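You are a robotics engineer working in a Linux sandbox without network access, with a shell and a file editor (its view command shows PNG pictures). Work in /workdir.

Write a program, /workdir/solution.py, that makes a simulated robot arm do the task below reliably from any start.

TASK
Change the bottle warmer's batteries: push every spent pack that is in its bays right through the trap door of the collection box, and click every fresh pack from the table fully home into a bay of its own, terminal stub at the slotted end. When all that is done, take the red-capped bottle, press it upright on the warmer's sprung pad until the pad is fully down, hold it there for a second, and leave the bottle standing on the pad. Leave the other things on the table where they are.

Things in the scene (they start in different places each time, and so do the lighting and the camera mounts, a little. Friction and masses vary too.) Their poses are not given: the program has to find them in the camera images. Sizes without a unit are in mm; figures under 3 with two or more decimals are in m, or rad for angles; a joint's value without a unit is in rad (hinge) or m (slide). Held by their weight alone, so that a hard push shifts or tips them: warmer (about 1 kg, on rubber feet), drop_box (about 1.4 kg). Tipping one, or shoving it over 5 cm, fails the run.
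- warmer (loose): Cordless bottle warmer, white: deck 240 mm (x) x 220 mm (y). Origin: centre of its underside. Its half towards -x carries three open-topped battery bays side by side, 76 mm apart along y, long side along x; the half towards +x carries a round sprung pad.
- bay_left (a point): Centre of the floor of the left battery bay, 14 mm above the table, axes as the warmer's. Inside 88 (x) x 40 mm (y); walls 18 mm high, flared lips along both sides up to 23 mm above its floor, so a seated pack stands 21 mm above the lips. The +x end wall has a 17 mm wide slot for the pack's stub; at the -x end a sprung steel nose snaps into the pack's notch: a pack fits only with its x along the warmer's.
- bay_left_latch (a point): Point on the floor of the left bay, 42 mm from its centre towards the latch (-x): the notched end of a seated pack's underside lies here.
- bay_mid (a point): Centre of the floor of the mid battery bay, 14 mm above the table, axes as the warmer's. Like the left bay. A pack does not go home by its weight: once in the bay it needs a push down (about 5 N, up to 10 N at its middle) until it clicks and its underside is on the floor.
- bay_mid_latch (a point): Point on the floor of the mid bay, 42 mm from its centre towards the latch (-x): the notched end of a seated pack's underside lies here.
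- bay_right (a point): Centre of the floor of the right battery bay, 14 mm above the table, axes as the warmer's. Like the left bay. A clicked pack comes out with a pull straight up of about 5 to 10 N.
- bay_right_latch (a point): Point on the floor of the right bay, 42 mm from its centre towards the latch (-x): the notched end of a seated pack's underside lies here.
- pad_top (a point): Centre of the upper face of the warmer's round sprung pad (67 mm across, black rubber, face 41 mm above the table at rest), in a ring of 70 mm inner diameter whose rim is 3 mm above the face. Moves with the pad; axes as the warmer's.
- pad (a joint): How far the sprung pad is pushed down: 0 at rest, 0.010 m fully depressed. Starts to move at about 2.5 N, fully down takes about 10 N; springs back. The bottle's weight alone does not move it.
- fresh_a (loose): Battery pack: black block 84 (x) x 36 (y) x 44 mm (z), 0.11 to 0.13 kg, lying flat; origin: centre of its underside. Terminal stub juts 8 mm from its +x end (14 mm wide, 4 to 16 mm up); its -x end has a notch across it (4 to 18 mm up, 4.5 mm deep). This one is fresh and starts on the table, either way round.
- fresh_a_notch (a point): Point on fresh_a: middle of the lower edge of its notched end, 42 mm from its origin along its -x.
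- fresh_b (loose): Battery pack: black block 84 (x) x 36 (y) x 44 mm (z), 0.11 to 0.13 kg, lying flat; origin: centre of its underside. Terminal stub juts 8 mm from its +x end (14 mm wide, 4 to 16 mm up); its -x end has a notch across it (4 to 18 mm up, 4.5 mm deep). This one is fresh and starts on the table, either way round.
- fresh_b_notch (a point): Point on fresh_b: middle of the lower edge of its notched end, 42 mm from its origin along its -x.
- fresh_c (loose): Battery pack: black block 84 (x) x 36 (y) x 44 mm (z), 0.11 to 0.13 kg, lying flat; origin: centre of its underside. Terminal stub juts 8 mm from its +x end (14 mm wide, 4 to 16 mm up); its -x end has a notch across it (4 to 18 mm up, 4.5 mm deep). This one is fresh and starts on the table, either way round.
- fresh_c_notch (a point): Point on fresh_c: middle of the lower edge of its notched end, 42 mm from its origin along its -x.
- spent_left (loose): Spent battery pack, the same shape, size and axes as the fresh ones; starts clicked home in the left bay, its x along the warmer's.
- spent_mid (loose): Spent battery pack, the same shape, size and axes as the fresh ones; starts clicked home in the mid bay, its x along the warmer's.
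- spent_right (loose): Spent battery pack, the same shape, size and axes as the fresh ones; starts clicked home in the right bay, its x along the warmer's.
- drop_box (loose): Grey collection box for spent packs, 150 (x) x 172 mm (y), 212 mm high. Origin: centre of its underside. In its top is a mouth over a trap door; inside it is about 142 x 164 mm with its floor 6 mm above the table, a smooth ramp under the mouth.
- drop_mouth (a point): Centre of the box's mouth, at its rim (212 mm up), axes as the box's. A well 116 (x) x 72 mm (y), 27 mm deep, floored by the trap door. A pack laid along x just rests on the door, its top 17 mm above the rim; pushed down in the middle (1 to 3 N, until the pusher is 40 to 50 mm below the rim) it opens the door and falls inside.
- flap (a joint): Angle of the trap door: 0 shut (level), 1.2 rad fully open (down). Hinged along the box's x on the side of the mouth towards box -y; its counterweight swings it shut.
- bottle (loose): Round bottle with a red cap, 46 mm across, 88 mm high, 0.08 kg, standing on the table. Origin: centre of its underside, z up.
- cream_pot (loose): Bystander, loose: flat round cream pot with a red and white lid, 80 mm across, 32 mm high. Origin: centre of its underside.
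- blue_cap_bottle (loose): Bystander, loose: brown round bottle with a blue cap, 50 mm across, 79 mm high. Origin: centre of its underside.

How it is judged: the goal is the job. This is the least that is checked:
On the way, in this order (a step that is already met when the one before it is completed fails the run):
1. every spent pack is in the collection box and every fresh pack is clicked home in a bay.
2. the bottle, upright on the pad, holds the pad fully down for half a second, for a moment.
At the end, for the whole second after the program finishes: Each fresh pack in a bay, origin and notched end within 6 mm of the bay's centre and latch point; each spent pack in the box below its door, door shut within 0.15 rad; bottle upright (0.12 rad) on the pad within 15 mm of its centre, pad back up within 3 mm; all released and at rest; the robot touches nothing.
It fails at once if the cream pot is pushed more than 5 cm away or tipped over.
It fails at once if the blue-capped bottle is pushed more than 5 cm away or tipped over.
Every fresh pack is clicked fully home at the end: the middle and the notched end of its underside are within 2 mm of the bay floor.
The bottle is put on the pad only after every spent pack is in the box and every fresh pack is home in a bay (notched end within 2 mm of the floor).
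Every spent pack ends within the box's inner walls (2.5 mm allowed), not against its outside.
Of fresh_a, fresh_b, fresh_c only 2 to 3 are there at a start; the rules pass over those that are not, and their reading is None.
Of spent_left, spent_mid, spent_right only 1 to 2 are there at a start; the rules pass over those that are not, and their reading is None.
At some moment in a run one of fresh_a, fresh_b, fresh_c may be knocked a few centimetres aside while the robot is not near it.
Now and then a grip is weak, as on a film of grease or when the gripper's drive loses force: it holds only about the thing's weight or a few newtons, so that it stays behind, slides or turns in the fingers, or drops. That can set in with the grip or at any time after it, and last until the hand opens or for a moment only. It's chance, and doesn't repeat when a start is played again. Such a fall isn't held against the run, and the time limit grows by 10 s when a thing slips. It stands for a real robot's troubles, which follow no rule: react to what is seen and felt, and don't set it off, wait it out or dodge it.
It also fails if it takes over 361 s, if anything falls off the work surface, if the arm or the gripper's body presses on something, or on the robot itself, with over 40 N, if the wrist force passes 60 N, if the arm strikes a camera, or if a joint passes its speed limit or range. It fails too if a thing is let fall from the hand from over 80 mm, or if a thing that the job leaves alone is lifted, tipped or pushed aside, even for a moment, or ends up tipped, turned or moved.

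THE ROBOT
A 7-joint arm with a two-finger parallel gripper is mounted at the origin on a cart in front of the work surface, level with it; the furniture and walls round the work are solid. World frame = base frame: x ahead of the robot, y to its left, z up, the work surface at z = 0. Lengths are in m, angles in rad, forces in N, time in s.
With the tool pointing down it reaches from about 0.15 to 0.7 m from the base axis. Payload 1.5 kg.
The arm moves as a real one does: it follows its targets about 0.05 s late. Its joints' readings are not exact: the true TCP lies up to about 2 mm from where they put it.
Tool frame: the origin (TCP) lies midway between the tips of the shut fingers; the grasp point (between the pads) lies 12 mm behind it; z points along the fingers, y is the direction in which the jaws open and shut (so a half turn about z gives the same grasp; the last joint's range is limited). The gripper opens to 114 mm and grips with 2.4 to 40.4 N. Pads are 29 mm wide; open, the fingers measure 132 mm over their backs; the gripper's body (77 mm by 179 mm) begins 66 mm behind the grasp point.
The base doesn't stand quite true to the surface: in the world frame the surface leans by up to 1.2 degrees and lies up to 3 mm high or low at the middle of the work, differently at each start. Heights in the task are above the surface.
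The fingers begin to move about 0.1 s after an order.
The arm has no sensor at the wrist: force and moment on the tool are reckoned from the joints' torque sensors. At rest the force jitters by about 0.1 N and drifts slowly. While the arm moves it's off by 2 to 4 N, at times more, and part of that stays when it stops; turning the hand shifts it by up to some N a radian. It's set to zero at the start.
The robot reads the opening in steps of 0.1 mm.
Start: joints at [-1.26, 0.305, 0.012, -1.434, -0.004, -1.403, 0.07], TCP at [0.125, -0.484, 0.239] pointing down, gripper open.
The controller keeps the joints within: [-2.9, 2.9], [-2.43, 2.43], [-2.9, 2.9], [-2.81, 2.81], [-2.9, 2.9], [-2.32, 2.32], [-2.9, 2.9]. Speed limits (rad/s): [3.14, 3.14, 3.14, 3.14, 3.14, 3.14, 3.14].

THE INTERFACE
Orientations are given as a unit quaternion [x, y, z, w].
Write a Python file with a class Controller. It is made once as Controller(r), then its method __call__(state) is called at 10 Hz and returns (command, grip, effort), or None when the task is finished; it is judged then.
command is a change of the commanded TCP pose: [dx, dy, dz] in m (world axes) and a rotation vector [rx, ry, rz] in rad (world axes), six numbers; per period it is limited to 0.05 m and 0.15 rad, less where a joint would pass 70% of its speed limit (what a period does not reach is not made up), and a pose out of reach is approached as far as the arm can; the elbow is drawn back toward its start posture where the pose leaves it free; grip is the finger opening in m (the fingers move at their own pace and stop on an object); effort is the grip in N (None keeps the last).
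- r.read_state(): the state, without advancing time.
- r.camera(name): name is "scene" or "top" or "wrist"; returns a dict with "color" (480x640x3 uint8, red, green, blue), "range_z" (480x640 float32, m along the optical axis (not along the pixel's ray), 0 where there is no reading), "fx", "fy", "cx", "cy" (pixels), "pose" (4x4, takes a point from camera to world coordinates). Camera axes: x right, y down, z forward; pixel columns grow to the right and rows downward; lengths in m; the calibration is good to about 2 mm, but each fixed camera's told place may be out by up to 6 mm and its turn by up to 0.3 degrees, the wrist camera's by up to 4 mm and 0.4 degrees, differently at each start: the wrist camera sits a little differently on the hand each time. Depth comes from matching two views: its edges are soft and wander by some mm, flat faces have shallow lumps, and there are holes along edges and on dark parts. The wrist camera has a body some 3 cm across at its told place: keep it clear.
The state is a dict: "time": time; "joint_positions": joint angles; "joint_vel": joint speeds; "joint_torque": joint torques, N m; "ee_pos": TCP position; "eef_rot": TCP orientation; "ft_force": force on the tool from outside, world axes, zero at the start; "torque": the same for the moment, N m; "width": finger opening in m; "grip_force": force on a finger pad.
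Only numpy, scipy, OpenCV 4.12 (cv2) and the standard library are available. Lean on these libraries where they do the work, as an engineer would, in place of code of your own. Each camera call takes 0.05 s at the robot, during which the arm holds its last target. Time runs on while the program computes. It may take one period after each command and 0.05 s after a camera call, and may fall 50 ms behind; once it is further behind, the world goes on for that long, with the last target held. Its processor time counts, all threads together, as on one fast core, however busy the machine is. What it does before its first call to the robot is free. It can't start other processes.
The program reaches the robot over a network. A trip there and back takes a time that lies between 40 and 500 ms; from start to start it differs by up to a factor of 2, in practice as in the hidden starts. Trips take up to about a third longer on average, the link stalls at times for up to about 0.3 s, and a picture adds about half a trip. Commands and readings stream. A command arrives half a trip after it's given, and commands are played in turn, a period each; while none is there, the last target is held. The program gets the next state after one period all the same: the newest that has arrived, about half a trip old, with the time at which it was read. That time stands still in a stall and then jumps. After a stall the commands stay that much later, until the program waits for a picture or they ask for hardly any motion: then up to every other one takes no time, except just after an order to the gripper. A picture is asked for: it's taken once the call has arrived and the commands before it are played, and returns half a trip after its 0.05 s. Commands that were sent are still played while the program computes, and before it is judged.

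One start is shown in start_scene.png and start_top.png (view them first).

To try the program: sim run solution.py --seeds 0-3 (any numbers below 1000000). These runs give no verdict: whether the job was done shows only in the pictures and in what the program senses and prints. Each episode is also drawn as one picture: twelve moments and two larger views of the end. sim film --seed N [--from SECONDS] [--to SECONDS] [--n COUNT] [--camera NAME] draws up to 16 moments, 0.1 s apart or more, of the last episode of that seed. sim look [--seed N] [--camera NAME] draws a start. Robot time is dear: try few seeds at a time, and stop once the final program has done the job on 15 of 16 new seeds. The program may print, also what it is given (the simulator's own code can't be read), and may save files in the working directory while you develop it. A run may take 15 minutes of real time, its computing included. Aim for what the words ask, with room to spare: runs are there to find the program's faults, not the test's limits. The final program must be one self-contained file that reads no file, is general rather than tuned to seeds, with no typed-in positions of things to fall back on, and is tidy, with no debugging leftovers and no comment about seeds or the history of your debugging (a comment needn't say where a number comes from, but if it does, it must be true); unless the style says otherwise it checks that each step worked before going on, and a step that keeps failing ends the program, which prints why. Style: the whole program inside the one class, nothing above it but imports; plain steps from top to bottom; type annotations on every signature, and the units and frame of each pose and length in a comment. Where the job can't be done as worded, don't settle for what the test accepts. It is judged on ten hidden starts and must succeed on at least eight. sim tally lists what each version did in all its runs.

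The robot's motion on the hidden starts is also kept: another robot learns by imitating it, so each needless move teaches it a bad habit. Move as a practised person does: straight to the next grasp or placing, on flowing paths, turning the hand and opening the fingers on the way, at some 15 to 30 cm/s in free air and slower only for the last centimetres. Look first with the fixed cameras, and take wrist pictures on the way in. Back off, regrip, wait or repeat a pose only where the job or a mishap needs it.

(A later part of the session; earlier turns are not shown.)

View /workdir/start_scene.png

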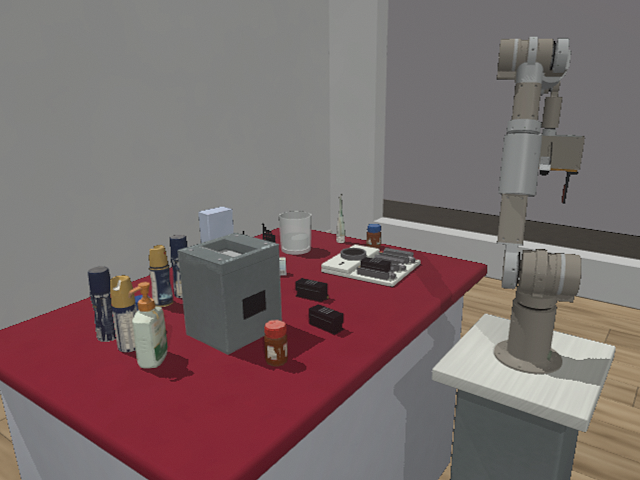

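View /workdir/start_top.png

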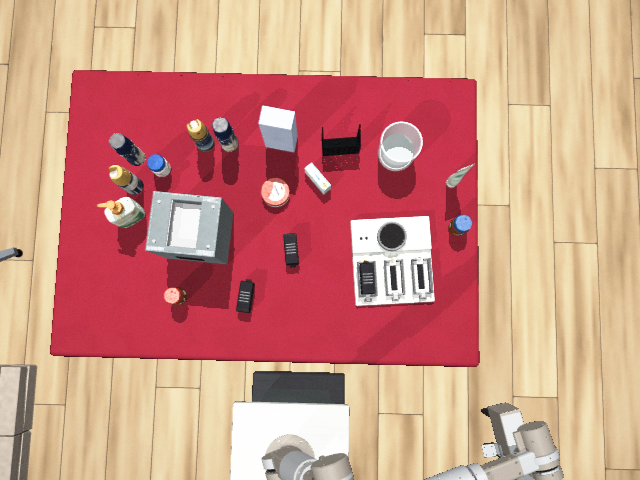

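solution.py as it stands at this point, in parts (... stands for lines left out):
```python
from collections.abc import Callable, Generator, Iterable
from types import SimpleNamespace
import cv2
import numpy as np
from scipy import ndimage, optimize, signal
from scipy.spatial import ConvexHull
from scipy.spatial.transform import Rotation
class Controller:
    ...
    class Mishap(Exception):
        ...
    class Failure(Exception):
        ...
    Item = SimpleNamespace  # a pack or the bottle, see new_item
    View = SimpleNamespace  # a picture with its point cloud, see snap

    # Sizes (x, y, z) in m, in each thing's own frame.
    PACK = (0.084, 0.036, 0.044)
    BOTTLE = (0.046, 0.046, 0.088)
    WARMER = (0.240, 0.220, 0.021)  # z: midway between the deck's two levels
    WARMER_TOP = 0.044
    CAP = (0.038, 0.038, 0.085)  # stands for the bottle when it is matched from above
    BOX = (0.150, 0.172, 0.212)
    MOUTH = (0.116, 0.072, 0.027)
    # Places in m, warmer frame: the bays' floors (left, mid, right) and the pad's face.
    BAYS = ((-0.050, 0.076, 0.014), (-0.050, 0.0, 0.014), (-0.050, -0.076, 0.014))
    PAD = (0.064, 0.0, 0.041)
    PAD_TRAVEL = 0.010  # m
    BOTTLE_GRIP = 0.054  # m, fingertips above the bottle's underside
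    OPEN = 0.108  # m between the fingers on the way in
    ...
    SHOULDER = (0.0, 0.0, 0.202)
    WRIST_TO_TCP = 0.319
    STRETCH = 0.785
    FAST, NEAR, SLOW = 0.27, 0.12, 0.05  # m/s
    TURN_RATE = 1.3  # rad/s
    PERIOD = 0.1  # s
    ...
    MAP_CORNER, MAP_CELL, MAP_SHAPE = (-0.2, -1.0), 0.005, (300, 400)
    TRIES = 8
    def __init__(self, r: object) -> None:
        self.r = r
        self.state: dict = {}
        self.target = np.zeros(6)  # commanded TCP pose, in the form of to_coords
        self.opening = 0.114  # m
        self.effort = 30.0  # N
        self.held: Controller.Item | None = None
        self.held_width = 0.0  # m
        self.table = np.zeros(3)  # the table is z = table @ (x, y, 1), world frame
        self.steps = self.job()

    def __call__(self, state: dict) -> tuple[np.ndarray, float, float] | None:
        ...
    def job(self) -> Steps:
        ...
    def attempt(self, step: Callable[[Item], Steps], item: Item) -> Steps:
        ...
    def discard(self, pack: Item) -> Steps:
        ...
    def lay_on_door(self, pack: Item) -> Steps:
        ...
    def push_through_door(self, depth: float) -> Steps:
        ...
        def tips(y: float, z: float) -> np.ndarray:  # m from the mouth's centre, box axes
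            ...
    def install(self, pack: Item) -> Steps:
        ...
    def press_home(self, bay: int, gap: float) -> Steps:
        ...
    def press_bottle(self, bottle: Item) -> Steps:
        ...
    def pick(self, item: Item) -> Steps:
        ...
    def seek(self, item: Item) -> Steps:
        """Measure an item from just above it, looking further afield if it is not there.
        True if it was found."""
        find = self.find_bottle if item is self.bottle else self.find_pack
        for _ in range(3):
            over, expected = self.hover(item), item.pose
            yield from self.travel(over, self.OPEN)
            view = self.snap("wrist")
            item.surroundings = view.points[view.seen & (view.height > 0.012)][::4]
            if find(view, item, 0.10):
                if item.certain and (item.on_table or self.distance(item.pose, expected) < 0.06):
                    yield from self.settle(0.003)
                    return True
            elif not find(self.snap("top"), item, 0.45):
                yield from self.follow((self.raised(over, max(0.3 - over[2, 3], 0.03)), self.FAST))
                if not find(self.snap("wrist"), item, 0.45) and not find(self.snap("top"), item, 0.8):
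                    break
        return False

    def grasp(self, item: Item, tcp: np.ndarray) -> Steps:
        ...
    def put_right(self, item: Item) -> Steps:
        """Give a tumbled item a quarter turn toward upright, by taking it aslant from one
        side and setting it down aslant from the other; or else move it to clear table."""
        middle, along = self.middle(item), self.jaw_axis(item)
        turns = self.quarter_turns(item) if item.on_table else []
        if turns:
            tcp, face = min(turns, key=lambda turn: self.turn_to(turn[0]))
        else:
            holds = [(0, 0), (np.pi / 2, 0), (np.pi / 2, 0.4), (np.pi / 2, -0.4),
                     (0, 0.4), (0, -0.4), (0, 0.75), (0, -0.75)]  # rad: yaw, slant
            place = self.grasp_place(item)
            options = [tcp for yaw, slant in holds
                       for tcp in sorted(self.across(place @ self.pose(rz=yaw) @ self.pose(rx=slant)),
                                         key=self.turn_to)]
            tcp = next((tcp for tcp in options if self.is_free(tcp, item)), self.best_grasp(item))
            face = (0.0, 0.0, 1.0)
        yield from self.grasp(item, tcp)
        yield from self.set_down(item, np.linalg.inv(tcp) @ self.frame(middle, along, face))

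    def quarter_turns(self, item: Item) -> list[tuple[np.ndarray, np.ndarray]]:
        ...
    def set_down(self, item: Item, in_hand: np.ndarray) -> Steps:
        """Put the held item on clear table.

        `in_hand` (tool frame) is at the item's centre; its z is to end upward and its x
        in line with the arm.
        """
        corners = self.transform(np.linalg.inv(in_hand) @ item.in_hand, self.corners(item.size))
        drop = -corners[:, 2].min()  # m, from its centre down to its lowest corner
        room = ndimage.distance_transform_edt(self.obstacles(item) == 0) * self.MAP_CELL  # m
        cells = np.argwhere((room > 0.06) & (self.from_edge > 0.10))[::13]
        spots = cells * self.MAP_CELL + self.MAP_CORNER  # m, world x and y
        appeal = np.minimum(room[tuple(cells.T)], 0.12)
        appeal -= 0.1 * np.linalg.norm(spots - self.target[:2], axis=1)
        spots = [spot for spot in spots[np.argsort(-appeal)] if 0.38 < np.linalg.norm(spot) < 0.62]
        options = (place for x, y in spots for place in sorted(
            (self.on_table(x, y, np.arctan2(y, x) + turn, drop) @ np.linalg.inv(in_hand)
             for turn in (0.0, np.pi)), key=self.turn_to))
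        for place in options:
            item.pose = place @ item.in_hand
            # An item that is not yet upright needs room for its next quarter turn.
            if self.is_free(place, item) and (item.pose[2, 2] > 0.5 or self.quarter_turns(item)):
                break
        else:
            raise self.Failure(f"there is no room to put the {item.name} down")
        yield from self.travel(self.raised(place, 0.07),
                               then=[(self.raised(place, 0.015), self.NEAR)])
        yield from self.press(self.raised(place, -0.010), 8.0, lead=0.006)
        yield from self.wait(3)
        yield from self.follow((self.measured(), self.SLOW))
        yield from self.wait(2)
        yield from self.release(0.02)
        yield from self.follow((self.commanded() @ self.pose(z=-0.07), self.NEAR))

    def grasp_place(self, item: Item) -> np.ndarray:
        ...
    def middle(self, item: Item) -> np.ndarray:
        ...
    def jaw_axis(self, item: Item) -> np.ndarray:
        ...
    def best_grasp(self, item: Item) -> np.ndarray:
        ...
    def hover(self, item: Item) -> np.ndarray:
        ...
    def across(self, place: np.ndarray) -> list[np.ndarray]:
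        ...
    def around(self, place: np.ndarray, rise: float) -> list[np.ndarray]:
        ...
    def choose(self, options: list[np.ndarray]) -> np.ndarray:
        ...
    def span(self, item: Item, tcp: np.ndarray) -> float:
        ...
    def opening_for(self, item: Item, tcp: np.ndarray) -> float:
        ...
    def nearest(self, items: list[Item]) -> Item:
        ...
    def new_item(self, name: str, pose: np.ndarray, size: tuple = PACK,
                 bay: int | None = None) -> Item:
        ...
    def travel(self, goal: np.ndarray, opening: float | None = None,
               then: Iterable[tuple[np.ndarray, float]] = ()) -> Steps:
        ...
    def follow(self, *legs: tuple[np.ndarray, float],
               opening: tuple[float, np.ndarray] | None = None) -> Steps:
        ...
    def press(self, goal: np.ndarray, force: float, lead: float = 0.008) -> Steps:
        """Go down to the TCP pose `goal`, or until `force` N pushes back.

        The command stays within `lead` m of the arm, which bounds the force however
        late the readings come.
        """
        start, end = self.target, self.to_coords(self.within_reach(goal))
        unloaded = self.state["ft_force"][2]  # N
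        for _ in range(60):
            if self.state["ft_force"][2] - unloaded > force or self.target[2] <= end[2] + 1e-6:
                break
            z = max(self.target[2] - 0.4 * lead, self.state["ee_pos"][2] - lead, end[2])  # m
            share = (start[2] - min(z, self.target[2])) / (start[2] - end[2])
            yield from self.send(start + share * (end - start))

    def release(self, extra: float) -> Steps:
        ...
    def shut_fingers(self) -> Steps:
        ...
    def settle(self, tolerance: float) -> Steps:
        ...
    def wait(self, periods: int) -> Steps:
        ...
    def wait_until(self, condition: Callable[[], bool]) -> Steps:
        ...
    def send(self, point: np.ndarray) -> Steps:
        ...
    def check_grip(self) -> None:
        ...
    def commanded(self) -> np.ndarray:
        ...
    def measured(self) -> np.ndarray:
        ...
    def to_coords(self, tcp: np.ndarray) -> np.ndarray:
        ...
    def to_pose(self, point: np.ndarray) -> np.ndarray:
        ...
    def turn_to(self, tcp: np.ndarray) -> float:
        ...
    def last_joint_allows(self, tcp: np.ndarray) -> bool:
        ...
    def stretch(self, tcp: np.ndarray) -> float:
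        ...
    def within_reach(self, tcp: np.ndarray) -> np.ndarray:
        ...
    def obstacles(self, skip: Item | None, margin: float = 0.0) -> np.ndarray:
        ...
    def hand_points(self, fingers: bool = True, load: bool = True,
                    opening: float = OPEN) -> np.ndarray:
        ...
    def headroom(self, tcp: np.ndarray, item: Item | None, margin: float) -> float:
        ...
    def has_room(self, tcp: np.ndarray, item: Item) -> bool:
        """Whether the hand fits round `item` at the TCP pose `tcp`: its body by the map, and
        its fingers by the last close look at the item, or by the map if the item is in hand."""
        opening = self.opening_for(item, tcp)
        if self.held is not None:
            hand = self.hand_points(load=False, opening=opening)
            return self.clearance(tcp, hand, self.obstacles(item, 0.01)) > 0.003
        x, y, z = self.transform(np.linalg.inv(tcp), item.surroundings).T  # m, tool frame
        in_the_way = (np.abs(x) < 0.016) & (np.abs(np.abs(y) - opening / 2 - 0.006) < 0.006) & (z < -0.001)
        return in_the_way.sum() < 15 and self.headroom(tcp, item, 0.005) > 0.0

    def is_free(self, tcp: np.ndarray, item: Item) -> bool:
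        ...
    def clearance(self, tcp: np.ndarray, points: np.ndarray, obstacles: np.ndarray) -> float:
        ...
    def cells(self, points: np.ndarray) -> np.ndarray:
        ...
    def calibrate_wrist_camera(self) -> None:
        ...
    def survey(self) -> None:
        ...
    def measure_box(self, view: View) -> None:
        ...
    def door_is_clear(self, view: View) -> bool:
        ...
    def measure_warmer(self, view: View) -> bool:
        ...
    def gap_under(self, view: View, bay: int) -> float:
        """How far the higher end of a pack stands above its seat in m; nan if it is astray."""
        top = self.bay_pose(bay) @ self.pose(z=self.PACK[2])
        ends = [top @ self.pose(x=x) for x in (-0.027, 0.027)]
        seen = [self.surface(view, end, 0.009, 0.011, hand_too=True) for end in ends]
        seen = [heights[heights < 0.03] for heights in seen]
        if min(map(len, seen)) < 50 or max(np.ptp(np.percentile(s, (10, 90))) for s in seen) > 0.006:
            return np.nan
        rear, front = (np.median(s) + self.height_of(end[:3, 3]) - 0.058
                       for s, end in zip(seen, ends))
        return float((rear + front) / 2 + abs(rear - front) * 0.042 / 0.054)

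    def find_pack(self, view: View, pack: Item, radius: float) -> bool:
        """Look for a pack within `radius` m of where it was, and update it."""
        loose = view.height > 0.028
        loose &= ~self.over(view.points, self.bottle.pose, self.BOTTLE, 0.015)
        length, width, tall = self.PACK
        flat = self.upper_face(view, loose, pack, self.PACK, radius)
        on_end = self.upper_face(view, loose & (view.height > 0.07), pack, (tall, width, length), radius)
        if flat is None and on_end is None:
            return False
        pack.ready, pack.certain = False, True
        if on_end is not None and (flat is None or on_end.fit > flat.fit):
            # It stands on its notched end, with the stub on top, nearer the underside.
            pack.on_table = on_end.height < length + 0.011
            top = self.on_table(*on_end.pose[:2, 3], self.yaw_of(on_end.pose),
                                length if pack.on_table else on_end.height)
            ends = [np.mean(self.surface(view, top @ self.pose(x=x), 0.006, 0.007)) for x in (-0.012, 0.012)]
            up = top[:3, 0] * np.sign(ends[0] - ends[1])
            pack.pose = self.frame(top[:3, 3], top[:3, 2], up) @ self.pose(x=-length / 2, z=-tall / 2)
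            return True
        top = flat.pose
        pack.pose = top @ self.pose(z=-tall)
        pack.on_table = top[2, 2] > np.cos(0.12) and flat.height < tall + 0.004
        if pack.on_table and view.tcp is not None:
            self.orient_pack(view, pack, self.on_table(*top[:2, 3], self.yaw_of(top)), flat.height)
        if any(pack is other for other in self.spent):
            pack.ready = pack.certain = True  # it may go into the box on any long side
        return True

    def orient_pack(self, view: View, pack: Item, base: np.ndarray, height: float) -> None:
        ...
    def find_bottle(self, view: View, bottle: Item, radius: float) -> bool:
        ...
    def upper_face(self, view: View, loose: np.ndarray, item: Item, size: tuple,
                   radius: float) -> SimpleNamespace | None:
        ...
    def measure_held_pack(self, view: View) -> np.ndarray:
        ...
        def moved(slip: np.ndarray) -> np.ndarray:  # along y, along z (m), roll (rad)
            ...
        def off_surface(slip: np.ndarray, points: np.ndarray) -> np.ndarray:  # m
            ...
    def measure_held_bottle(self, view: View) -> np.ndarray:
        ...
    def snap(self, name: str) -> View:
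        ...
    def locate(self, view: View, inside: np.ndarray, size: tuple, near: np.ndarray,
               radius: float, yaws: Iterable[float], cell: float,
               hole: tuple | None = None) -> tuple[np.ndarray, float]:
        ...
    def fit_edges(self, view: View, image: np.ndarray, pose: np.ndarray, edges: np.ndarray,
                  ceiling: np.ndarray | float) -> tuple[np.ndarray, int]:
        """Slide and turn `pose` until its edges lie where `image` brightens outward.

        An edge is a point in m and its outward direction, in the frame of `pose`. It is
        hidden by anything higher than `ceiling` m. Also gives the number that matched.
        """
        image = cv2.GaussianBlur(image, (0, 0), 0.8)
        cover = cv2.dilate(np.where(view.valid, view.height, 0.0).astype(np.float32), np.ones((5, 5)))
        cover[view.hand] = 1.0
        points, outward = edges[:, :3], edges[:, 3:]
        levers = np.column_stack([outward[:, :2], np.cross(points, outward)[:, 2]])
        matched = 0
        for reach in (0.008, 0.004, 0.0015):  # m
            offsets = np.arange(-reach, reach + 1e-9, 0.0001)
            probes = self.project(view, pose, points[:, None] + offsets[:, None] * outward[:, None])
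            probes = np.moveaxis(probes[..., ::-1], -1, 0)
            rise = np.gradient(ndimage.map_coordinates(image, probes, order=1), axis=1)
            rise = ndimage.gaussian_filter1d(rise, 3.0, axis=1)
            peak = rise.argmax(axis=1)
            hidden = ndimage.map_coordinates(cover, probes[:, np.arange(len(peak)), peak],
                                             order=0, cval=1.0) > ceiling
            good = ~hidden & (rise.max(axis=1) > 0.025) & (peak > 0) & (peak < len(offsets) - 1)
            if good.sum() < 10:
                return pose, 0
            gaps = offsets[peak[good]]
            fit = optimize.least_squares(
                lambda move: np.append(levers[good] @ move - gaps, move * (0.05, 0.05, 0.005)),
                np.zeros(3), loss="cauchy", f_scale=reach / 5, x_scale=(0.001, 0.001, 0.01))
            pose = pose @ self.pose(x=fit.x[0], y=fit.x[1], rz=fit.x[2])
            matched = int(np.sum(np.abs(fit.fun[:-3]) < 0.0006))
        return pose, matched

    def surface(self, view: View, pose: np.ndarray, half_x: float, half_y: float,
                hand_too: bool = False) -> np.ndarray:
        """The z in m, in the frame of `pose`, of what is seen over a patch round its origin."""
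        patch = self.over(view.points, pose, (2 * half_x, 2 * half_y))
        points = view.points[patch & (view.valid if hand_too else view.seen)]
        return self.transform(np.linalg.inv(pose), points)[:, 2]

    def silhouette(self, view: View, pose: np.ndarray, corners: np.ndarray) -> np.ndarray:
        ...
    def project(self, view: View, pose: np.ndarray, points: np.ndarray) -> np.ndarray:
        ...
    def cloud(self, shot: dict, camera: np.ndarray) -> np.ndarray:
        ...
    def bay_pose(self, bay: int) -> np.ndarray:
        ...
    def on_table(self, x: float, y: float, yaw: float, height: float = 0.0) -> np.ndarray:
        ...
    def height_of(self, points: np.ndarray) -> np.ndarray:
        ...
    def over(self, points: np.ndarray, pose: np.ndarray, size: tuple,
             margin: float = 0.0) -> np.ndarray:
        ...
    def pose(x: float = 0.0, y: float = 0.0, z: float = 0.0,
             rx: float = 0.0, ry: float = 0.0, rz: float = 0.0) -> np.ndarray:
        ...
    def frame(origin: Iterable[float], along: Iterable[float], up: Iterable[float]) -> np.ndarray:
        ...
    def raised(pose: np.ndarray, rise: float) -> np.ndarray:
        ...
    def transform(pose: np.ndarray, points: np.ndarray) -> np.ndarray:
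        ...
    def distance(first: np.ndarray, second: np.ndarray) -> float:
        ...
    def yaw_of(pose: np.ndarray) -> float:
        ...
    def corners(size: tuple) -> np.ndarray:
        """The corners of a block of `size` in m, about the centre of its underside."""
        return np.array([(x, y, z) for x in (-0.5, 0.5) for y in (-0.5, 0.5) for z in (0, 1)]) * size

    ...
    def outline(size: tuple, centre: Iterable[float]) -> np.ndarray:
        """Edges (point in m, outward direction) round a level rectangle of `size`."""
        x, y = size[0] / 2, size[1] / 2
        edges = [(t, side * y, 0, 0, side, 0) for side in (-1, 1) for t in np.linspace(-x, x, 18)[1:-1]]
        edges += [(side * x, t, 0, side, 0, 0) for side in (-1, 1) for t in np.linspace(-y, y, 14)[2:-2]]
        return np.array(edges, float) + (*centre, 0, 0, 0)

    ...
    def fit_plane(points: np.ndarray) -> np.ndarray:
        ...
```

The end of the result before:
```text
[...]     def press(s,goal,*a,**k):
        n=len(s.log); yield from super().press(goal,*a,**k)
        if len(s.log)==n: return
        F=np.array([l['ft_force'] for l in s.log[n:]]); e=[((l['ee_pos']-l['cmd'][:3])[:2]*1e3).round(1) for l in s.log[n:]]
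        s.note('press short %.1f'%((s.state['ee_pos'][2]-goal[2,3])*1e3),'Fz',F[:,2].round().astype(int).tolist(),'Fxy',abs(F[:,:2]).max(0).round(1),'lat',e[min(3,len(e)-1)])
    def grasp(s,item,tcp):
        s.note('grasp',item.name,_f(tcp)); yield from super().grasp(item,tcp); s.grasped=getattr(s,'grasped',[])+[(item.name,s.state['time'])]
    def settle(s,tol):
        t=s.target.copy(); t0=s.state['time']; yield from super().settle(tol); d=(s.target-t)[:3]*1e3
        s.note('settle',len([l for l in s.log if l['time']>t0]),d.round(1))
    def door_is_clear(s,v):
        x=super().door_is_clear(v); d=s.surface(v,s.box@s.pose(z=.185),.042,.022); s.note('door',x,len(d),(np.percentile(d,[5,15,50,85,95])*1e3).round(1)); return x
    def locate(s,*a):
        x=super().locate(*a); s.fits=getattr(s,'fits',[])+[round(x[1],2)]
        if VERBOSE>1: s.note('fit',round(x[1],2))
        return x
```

```bash
cd /workdir && cat > e1.py <<'EOF'
exec(open('ed.py').read())
rep('''        """Go down to the TCP pose `goal`, or until `force` N pushes back.
''','''        """Go down to the TCP pose `goal`, or until `force` N pushes back or the arm is stuck.
''')
rep('''        for _ in range(60):
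            if self.state["ft_force"][2] - unloaded > force or self.target[2] <= end[2] + 1e-6:
                break
''','''        sent = []  # m, the commanded z of each period
        while self.target[2] > end[2] + 1e-6 and self.state["ft_force"][2] - unloaded < force:
            sent.append(self.target[2])
            if len(sent) > 15 and sent[-15] - sent[-1] < 0.0005:
                break
''')
rep('''self.raised(place, -0.010), 8.0, lead=0.006)''','''self.raised(place, -0.010), 7.0, lead=0.007)''')
rep('''    WARMER_TOP = 0.044
''','''    WARMER_TOP = 0.044  # the rim of the pad's ring
''')
rep('''        rear, front = (np.median(s) + self.height_of(end[:3, 3]) - 0.058
                       for s, end in zip(seen, ends))
''','''        seated = self.BAYS[bay][2] + self.PACK[2]  # m, height of a seated pack's top
        rear, front = (np.median(heights) + self.height_of(end[:3, 3]) - seated
                       for heights, end in zip(seen, ends))
        # The slope between the two patches is carried on to the pack's ends.
''')
rep('''        if min(map(len, seen)) < 50 or max(np.ptp(np.percentile(s, (10, 90))) for s in seen) > 0.006:
''','''        if any(len(z) < 50 or np.ptp(np.percentile(z, (10, 90))) > 0.006 for z in seen):
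''')
rep('''                if not find(self.snap("wrist"), item, 0.45) and not find(self.snap("top"), item, 0.8):
''','''                if not (find(self.snap("wrist"), item, 0.45) or find(self.snap("top"), item, 0.8)):
''')
rep('''            options = [tcp for yaw, slant in holds
                       for tcp in sorted(self.across(place @ self.pose(rz=yaw) @ self.pose(rx=slant)),
                                         key=self.turn_to)]
''','''            places = [place @ self.pose(rz=yaw) @ self.pose(rx=slant) for yaw, slant in holds]
            options = [tcp for at in places for tcp in sorted(self.across(at), key=self.turn_to)]
''')
rep('''        in_the_way = (np.abs(x) < 0.016) & (np.abs(np.abs(y) - opening / 2 - 0.006) < 0.006) & (z < -0.001)
''','''        in_the_way = (np.abs(x) < 0.016) & (z < -0.001)
        in_the_way &= np.abs(np.abs(y) - opening / 2 - 0.006) < 0.006
''')
rep('''        on_end = self.upper_face(view, loose & (view.height > 0.07), pack, (tall, width, length), radius)
''','''        high = loose & (view.height > 0.07)
        on_end = self.upper_face(view, high, pack, (tall, width, length), radius)
''')
rep('''            ends = [np.mean(self.surface(view, top @ self.pose(x=x), 0.006, 0.007)) for x in (-0.012, 0.012)]
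''','''            ends = [np.mean(self.surface(view, top @ self.pose(x=x), 0.006, 0.007))
                    for x in (-0.012, 0.012)]
''')
rep('''            pack.pose = self.frame(top[:3, 3], top[:3, 2], up) @ self.pose(x=-length / 2, z=-tall / 2)
''','''            stub_end = self.frame(top[:3, 3], top[:3, 2], up)
            pack.pose = stub_end @ self.pose(x=-length / 2, z=-tall / 2)
''')
rep('''        cover = cv2.dilate(np.where(view.valid, view.height, 0.0).astype(np.float32), np.ones((5, 5)))
''','''        cover = np.where(view.valid, view.height, 0.0).astype(np.float32)  # m
        cover = cv2.dilate(cover, np.ones((5, 5)))
''')
rep('''        edges = [(t, side * y, 0, 0, side, 0) for side in (-1, 1) for t in np.linspace(-x, x, 18)[1:-1]]
        edges += [(side * x, t, 0, side, 0, 0) for side in (-1, 1) for t in np.linspace(-y, y, 14)[2:-2]]
''','''        xs, ys = np.linspace(-x, x, 18)[1:-1], np.linspace(-y, y, 14)[2:-2]
        edges = [(t, side * y, 0, 0, side, 0) for side in (-1, 1) for t in xs]
        edges += [(side * x, t, 0, side, 0, 0) for side in (-1, 1) for t in ys]
''')
rep('''        return np.array([(x, y, z) for x in (-0.5, 0.5) for y in (-0.5, 0.5) for z in (0, 1)]) * size
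''','''        return (np.array(list(np.ndindex(2, 2, 2))) - (0.5, 0.5, 0.0)) * size
''')
rep('''        """The z in m, in the frame of `pose`, of what is seen over a patch round its origin."""''','''        """The z in m, in the frame of `pose`, of what is seen over a patch round its origin,
        `half_x` and `half_y` m to each side. `hand_too` keeps what lies between the fingers."""''')
rep('''        self.held_width = 0.0  # m
''','''        self.held_width = 0.0  # m
''')
save()
EOF
python3 e1.py; awk 'length>100{print FILENAME": "FNR": "length}' solution.py; python3 -m pyflakes solution.py 2>/dev/null; python3 - <<'EOF'
import ast,re
s=open('/workdir/solution.py').read();t=ast.parse(s)
for n in ast.walk(t):
    if isinstance(n,ast.FunctionDef):
        if n.returns is None or any(a.annotation is None and a.arg!='self' for a in n.args.args): print('ann',n.name)
        if len(re.findall(r'\b'+n.name+r'\b',s))<2: print('unused',n.name)
for c in set(re.findall(r'\b[A-Z_]{3,}\b',s)):
    if len(re.findall(r'\b'+c+r'\b',s))<2: print(c)
EOF
cat ends.py; sim tally | tail -15
```

View /workdir/pics/film_25_10.png

```text
unused __init__
unused __call__
TM_CCORR
import cv2,sys,numpy as np
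ims=[]
for f in sys.argv[1:]:
    im=cv2.imread(f)[675:]; im=np.hstack([cv2.resize(im[:,:600],(400,300)),cv2.resize(im[60:340,640:1070],(460,300))]);cv2.putText(im,f.split('_')[-1][:-4],(5,45),0,1,(0,255,0),2);ims.append(im)
if len(ims)%2: ims.append(0*ims[0])
cv2.imwrite('pics/a.png',np.vstack([np.hstack(ims[i:i+2]) for i in range(0,len(ims),2)]))
versions 1-2: 3 runs
version 3, dev.py: 1 runs, on seeds 0; peak wrist force 44 N, highest fall 50 mm, largest shift of a thing to be left alone 0 mm
version 4, dev.py: 1 runs, on seeds 0; peak wrist force 8 N, highest fall 57 mm, largest shift of a thing to be left alone 0 mm
version 5, dev.py: 1 runs, on seeds 0; peak wrist force 24 N, highest fall 50 mm, largest shift of a thing to be left alone 0 mm
version 6, dev.py: 4 runs, on seeds 2-5; peak wrist force 29 N, highest fall 74 mm, largest shift of a thing to be left alone 0 mm
version 7, dev.py: 6 runs, on seeds 3-8; peak wrist force 26 N, highest fall 66 mm, largest shift of a thing to be left alone 0 mm
version 8, dev.py: 2 runs, on seeds 0-1; peak wrist force 28 N, highest fall 58 mm, largest shift of a thing to be left alone 0 mm
version 9, dev.py: 2 runs, on seeds 0-1; peak wrist force 25 N, highest fall 98 mm, largest shift of a thing to be left alone 0 mm
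version 10, dev.py: 1 runs, on seeds 0; peak wrist force 18 N, highest fall 73 mm, largest shift of a thing to be left alone 0 mm
version 11, dev.py: 1 runs, on seeds 9; peak wrist force 47 N, highest fall 69 mm, largest shift of a thing to be left alone 0 mm
version 12, dev.py: 1 runs, on seeds 9; peak wrist force 12 N, highest fall 68 mm, largest shift of a thing to be left alone 0 mm
version 13, dev.py: 1 runs, on seeds 9; peak wrist force 24 N, highest fall 61 mm, largest shift of a thing to be left alone 0 mm
version 14, dev.py: 1 runs, on seeds 10; peak wrist force 33 N, highest fall 44 mm, largest shift of a thing to be left alone 0 mm
The program as it stands hasn't run.
```

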